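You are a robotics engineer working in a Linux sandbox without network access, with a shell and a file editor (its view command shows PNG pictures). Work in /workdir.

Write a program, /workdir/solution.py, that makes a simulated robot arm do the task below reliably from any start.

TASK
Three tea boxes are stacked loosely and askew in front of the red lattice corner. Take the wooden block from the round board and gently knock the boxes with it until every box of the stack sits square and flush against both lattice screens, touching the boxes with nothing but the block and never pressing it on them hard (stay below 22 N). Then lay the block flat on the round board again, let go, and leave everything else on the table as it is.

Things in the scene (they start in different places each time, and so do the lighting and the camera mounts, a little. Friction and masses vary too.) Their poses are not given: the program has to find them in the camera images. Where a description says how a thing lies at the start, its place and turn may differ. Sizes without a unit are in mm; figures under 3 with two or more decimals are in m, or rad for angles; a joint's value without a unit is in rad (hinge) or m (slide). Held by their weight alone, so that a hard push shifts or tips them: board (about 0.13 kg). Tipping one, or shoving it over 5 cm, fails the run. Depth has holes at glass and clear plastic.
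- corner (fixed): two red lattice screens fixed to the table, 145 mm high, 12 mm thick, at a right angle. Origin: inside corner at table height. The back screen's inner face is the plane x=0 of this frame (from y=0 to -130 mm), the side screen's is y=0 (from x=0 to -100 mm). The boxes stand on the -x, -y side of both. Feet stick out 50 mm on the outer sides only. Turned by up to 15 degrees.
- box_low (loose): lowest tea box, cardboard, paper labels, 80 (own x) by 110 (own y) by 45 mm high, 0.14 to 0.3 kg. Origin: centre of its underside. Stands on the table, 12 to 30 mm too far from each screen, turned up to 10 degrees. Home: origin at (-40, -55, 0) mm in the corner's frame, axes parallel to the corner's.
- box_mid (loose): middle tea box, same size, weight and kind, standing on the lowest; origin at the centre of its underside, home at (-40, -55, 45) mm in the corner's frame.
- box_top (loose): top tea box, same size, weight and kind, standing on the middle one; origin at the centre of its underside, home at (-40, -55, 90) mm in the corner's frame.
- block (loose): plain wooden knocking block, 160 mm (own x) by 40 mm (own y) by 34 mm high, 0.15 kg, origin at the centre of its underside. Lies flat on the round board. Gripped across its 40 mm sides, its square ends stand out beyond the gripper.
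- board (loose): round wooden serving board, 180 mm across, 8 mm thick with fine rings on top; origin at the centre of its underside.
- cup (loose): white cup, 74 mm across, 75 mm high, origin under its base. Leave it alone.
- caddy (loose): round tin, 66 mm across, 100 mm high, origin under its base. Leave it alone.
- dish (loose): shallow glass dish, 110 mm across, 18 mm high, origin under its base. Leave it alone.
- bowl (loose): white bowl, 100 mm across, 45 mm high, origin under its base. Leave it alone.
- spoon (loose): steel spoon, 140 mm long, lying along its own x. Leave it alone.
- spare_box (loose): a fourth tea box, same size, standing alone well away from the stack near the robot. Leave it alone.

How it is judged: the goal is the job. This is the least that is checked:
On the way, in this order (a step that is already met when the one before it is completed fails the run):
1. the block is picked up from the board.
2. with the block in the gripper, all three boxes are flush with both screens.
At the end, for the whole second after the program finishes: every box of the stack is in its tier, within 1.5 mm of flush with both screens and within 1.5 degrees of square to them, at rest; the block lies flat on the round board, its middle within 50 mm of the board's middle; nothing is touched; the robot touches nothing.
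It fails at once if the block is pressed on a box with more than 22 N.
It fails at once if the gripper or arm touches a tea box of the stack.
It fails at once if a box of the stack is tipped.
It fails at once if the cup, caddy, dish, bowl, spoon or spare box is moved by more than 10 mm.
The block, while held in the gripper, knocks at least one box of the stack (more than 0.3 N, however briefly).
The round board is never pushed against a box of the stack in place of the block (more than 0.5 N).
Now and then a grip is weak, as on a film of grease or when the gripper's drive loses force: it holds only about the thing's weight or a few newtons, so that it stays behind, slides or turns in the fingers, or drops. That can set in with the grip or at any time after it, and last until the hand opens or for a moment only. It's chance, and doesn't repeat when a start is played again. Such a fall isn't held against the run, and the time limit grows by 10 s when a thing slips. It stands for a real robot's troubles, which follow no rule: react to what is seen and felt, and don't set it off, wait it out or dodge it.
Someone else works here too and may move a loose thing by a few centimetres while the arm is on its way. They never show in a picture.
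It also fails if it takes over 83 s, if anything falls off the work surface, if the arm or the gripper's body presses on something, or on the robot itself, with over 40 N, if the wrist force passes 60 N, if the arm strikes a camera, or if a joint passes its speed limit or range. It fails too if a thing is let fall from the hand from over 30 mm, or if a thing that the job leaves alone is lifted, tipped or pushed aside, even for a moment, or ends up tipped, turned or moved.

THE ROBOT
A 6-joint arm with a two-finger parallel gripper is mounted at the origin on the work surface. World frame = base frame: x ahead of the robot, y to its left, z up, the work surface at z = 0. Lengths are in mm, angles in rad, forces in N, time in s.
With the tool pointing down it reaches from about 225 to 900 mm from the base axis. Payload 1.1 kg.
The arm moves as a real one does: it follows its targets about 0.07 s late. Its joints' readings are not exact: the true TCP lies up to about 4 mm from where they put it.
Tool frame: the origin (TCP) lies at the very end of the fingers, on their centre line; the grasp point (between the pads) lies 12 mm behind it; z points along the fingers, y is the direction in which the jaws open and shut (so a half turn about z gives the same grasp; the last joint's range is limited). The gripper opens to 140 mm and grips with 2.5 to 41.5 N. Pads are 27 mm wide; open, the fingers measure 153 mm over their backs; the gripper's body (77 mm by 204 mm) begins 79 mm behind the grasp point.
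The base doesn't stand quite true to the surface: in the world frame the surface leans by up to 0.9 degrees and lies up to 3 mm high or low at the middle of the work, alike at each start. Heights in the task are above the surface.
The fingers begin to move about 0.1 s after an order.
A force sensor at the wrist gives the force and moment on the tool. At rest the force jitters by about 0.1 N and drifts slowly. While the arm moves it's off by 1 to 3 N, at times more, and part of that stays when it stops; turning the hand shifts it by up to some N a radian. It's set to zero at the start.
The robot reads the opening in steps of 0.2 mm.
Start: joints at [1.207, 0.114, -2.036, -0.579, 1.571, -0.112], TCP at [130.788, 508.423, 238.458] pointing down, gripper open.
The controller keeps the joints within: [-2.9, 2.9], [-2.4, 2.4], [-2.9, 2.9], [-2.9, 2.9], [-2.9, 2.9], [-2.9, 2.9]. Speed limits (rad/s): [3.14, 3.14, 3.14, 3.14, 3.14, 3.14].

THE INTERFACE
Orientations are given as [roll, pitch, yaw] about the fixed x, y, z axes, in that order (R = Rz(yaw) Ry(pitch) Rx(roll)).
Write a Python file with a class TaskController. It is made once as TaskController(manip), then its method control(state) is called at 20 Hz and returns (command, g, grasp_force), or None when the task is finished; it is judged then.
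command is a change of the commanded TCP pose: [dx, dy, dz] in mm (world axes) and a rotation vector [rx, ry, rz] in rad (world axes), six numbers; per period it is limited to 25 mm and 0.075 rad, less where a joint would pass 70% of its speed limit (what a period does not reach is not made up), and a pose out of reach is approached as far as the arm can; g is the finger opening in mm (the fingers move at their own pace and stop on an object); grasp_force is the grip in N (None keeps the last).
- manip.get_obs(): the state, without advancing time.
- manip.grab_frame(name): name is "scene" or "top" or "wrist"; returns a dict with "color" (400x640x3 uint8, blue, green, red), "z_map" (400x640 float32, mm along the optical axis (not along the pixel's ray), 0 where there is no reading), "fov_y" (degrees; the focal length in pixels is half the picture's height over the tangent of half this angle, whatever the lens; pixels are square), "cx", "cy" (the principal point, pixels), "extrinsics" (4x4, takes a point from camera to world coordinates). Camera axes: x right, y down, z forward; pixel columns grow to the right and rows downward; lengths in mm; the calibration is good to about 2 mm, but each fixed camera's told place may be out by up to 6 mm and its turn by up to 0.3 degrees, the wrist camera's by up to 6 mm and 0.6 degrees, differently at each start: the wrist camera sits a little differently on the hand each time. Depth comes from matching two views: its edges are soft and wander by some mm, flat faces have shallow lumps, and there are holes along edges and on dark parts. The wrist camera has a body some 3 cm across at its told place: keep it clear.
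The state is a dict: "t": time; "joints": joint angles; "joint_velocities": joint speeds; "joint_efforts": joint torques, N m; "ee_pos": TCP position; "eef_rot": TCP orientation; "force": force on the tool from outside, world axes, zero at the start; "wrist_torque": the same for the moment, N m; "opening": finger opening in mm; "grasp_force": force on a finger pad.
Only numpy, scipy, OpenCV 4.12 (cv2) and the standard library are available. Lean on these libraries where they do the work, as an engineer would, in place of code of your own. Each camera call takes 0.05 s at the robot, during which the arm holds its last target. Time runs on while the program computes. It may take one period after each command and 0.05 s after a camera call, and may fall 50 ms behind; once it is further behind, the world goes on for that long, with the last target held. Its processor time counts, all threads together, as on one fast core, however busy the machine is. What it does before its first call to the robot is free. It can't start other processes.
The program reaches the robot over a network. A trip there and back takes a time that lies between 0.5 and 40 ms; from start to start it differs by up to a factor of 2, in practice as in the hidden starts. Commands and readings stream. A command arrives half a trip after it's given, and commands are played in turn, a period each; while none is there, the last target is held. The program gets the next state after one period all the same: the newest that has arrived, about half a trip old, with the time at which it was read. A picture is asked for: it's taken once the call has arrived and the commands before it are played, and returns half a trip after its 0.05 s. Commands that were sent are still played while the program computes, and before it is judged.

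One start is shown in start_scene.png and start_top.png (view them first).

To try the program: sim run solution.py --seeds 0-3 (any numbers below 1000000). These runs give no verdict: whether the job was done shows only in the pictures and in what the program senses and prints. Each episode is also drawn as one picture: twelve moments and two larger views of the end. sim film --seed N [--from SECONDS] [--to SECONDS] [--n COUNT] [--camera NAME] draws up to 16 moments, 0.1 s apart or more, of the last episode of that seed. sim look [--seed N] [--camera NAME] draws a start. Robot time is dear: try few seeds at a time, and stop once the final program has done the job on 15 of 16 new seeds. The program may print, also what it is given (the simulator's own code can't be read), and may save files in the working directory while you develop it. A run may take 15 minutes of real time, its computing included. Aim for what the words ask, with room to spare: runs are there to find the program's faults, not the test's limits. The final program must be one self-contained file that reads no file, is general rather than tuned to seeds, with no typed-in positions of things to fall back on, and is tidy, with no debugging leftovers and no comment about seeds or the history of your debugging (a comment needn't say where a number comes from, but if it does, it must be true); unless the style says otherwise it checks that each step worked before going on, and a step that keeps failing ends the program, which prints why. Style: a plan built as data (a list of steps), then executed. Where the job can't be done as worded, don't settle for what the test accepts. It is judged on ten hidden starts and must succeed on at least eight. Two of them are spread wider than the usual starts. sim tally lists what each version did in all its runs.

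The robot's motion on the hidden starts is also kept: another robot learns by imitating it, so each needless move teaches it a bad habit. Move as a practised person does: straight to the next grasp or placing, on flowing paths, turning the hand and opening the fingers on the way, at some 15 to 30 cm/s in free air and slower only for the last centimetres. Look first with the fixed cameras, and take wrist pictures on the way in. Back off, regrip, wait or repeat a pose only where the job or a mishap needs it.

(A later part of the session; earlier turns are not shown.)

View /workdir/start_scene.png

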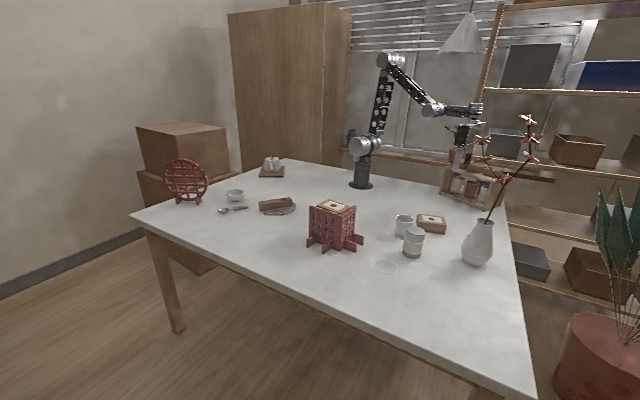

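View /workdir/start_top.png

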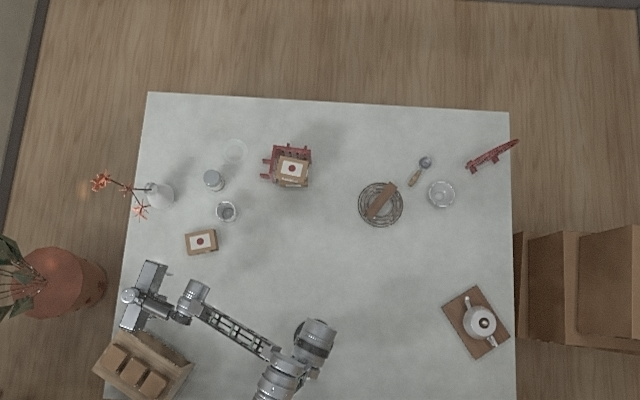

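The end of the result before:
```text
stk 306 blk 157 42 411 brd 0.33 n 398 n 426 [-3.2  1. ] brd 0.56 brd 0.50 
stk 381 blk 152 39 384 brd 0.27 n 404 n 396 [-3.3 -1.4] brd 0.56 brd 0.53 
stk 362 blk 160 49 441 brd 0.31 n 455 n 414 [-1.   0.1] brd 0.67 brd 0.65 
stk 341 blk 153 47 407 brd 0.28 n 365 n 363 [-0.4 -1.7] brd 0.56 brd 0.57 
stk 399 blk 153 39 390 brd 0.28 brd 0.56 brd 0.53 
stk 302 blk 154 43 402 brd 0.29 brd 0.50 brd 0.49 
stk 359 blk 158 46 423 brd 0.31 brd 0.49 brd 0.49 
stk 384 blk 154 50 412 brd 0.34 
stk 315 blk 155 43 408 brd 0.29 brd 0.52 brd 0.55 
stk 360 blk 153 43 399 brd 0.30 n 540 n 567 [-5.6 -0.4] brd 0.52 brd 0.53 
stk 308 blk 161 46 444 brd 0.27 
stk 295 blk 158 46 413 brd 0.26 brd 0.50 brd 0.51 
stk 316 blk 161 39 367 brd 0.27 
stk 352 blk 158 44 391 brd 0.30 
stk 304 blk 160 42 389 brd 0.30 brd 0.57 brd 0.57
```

```bash
cd /workdir; mv d/r*.pkl old; mk(){ (cat solution.py; echo "INJ=$1"; cat devtail.py; echo "$2") > dev.py; }; mk "('drop',0)"; sim run dev.py --seeds 16;  mk "('drop',13.8)"; sim run dev.py --seeds 17; mk "('drop',21.0)"; sim run dev.py --seeds 18; mk None "
_s=PLAN[1].action
def sv(job):
    job.block=job.block._replace(middle=job.block.middle+[15,-38]);job.board=job.board+[-35,30]
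    yield from _s(job)
PLAN[1]=Step(sv)"; sim run dev.py --seeds 19
```

```text
seed 16: ran (29.97 s, 0.11 s of it while the program computed)
  peaks (forces smoothed over 0.04 s; joint_speed as a share of its limit): {'wrist_N': 15.31, 'joint_speed': 0.5}
  printed:
     [overview() 0.1-0.1] 
     [survey() 0.1-2.7] (Corner(origin=([610.74, 126.17]), heading=-0.069, floor=9.132), ([112.86, 138.64]), Block(middle=([ 437.74, -285.42]), heading=-0.342, top=43.579), ([ 427.74, -273.42]))
    INJECT drop 6.1667
     [pick() 2.7-6.6] (Block(middle=([ 443.87, -274.57]), heading=-0.325, top=48.251), Hold(reach=77.0, depth=20.0, lean=0.436))
    pick at 6.6 s: the block sits badly in the fingers
     [put_down() 6.6-7.4] 
     [search() 7.4-8.6] 
     [pick() 8.6-11.0] (Block(middle=([ 444.15, -274.57]), heading=-0.334, top=48.242), Hold(reach=77.118, depth=19.771, lean=0.436))
     [knock(0, 45.0) 11.0-14.9] ({0: -0.717}, Hold(reach=76.116, depth=16.135, lean=0.467), 'peak', 13.6)
     [knock(0, 90.0) 14.9-17.7] ({0: -0.834}, Hold(reach=75.957, depth=16.133, lean=0.467), 'peak', 14.6)
     [knock(1, 45.0) 17.7-21.9] ({0: -0.834, 1: -1.216}, Hold(reach=76.332, depth=16.111, lean=0.467), 'peak', 14.6)
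     [knock(1, 90.0) 21.9-24.6] ({0: -0.834, 1: -1.786}, Hold(reach=75.884, depth=16.130, lean=0.468), 'peak', 15.0)
     gaps [-2.25 -2.25 -2.   -0.05  0.24  0.32]
     [inspect() 24.6-25.2] 
     [lay_down() 25.2-28.5] (([ 435.74, -267.42]), 11.9)
     [confirm() 28.5-28.5] (Block(middle=([ 438.13, -266.7 ]), heading=0.896, top=48.964), ([ 435.74, -267.42]))
    Done: the stack is flush and the block is back on the board.
    key 75c8a2f1
seed 16 drawn, picture: /workdir/pics/film_27_16.png
1 run
seed 17: ran (31.24 s, 0.08 s of it while the program computed)
  peaks (forces smoothed over 0.04 s; joint_speed as a share of its limit): {'wrist_N': 14.05, 'joint_speed': 0.46}
  printed:
     [overview() 0.1-0.1] 
     [survey() 0.1-2.7] (Corner(origin=([662.86, 143.02]), heading=-0.058, floor=9.019), ([114.75, 142.34]), Block(middle=([ 287.63, -342.37]), heading=-0.368, top=44.435), ([ 295.63, -340.37]))
     [pick() 2.7-7.0] (Block(middle=([ 294.07, -346.5 ]), heading=-0.382, top=49.965), Hold(reach=76.773, depth=19.588, lean=0.431))
     [knock(0, 45.0) 7.0-11.0] ({0: -1.293}, Hold(reach=77.085, depth=19.587, lean=0.431), 'peak', 13.5)
     [knock(0, 90.0) 11.0-13.8] ({0: -1.495}, Hold(reach=76.941, depth=19.589, lean=0.430), 'peak', 13.9)
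    INJECT drop 13.8333
     [knock(1, 45.0) 13.8-14.3] ({0: -1.495}, Hold(reach=76.941, depth=19.589, lean=0.430), 'peak', 14.0)
    knock at 14.3 s: the block fell out of the fingers
     [search() 14.3-15.5] 
     [pick() 15.5-18.4] (Block(middle=([497.03,  23.  ]), heading=-0.050, top=47.403), Hold(reach=74.095, depth=19.728, lean=0.432))
     [knock(1, 45.0) 18.4-22.2] ({0: -1.495, 1: -1.799}, Hold(reach=74.061, depth=19.674, lean=0.431), 'peak', 13.8)
     [knock(1, 90.0) 22.2-25.2] ({0: -1.495, 1: -1.762}, Hold(reach=73.849, depth=19.668, lean=0.431), 'peak', 14.1)
     gaps [-2.   -2.   -1.75 -0.22 -0.03 -0.09]
     [inspect() 25.2-25.8] 
     [lay_down() 25.8-29.8] (([ 307.63, -348.37]), 9.8)
     [confirm() 29.8-29.8] (Block(middle=([ 310.4 , -347.45]), heading=0.900, top=56.694), ([ 307.63, -350.37]))
    confirm at 29.8 s: the block fell on its narrow side, and the hand cannot roll it back
    Stopping, because confirm cannot be done: the block fell on its narrow side, and the hand cannot roll it back.
    key 12d36a7a
seed 17 drawn, picture: /workdir/pics/film_28_17.png
1 run
seed 18: ran (13.67 s)
  peaks (forces smoothed over 0.04 s; joint_speed as a share of its limit): {'wrist_N': 21.95, 'joint_speed': 0.28}
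  printed:
     [overview() 0.1-0.1] 
     [survey() 0.1-2.9] (Corner(origin=([609.25,  50.6 ]), heading=-0.209, floor=6.895), ([104.73, 139.62]), Block(middle=([ 471.28, -246.4 ]), heading=-0.418, top=39.447), ([ 481.28, -246.4 ]))
     [pick() 2.9-6.4] (Block(middle=([ 469.65, -247.97]), heading=-0.456, top=48.813), Hold(reach=76.732, depth=19.948, lean=0.432))
     [knock(0, 45.0) 6.4-8.0] ({}, Hold(reach=76.732, depth=19.948, lean=0.432), 'peak', 18.2)
    knock at 8.0 s: bumped into something with 17 N
     [knock(0, 45.0) 8.0-8.5] ({}, Hold(reach=76.732, depth=19.948, lean=0.432), 'peak', 21.7)
    knock at 8.5 s: bumped into something with 18 N
     [knock(0, 45.0) 8.5-8.9] ({}, Hold(reach=76.732, depth=19.948, lean=0.432), 'peak', 24.3)
    knock at 8.9 s: bumped into something with 24 N
    Stopping, because knock cannot be done: bumped into something with 24 N.
    key 4e5e00a4
seed 18 drawn, picture: /workdir/pics/film_29_18.png
1 run
seed 19: ran (15.32 s)
  peaks (forces smoothed over 0.04 s; joint_speed as a share of its limit): {'wrist_N': 22.34, 'joint_speed': 0.52}
  printed:
     [overview() 0.1-0.1] 
     [survey() 0.1-2.1] (Corner(origin=([572.24, 253.49]), heading=-0.228, floor=7.157), ([105.63, 134.57]), Block(middle=([ 313.29, -360.37]), heading=0.412, top=39.520), ([ 269.29, -272.37]))
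     [pick() 2.1-6.8] (Block(middle=([ 293.72, -327.75]), heading=0.356, top=48.545), Hold(reach=75.467, depth=19.684, lean=0.430))
     [knock(0, 45.0) 6.8-9.3] ({}, Hold(reach=75.467, depth=19.684, lean=0.430), 'peak', 23.4)
    knock at 9.3 s: bumped into something with 20 N
     [knock(0, 45.0) 9.3-9.7] ({}, Hold(reach=75.467, depth=19.684, lean=0.430), 'peak', 22.7)
    knock at 9.7 s: bumped into something with 17 N
     [knock(0, 45.0) 9.7-10.1] ({}, Hold(reach=75.467, depth=19.684, lean=0.430), 'peak', 22.9)
    knock at 10.1 s: bumped into something with 18 N
    Stopping, because knock cannot be done: bumped into something with 18 N.
    key e1e0a736
seed 19 drawn, picture: /workdir/pics/film_30_19.png
1 run
```

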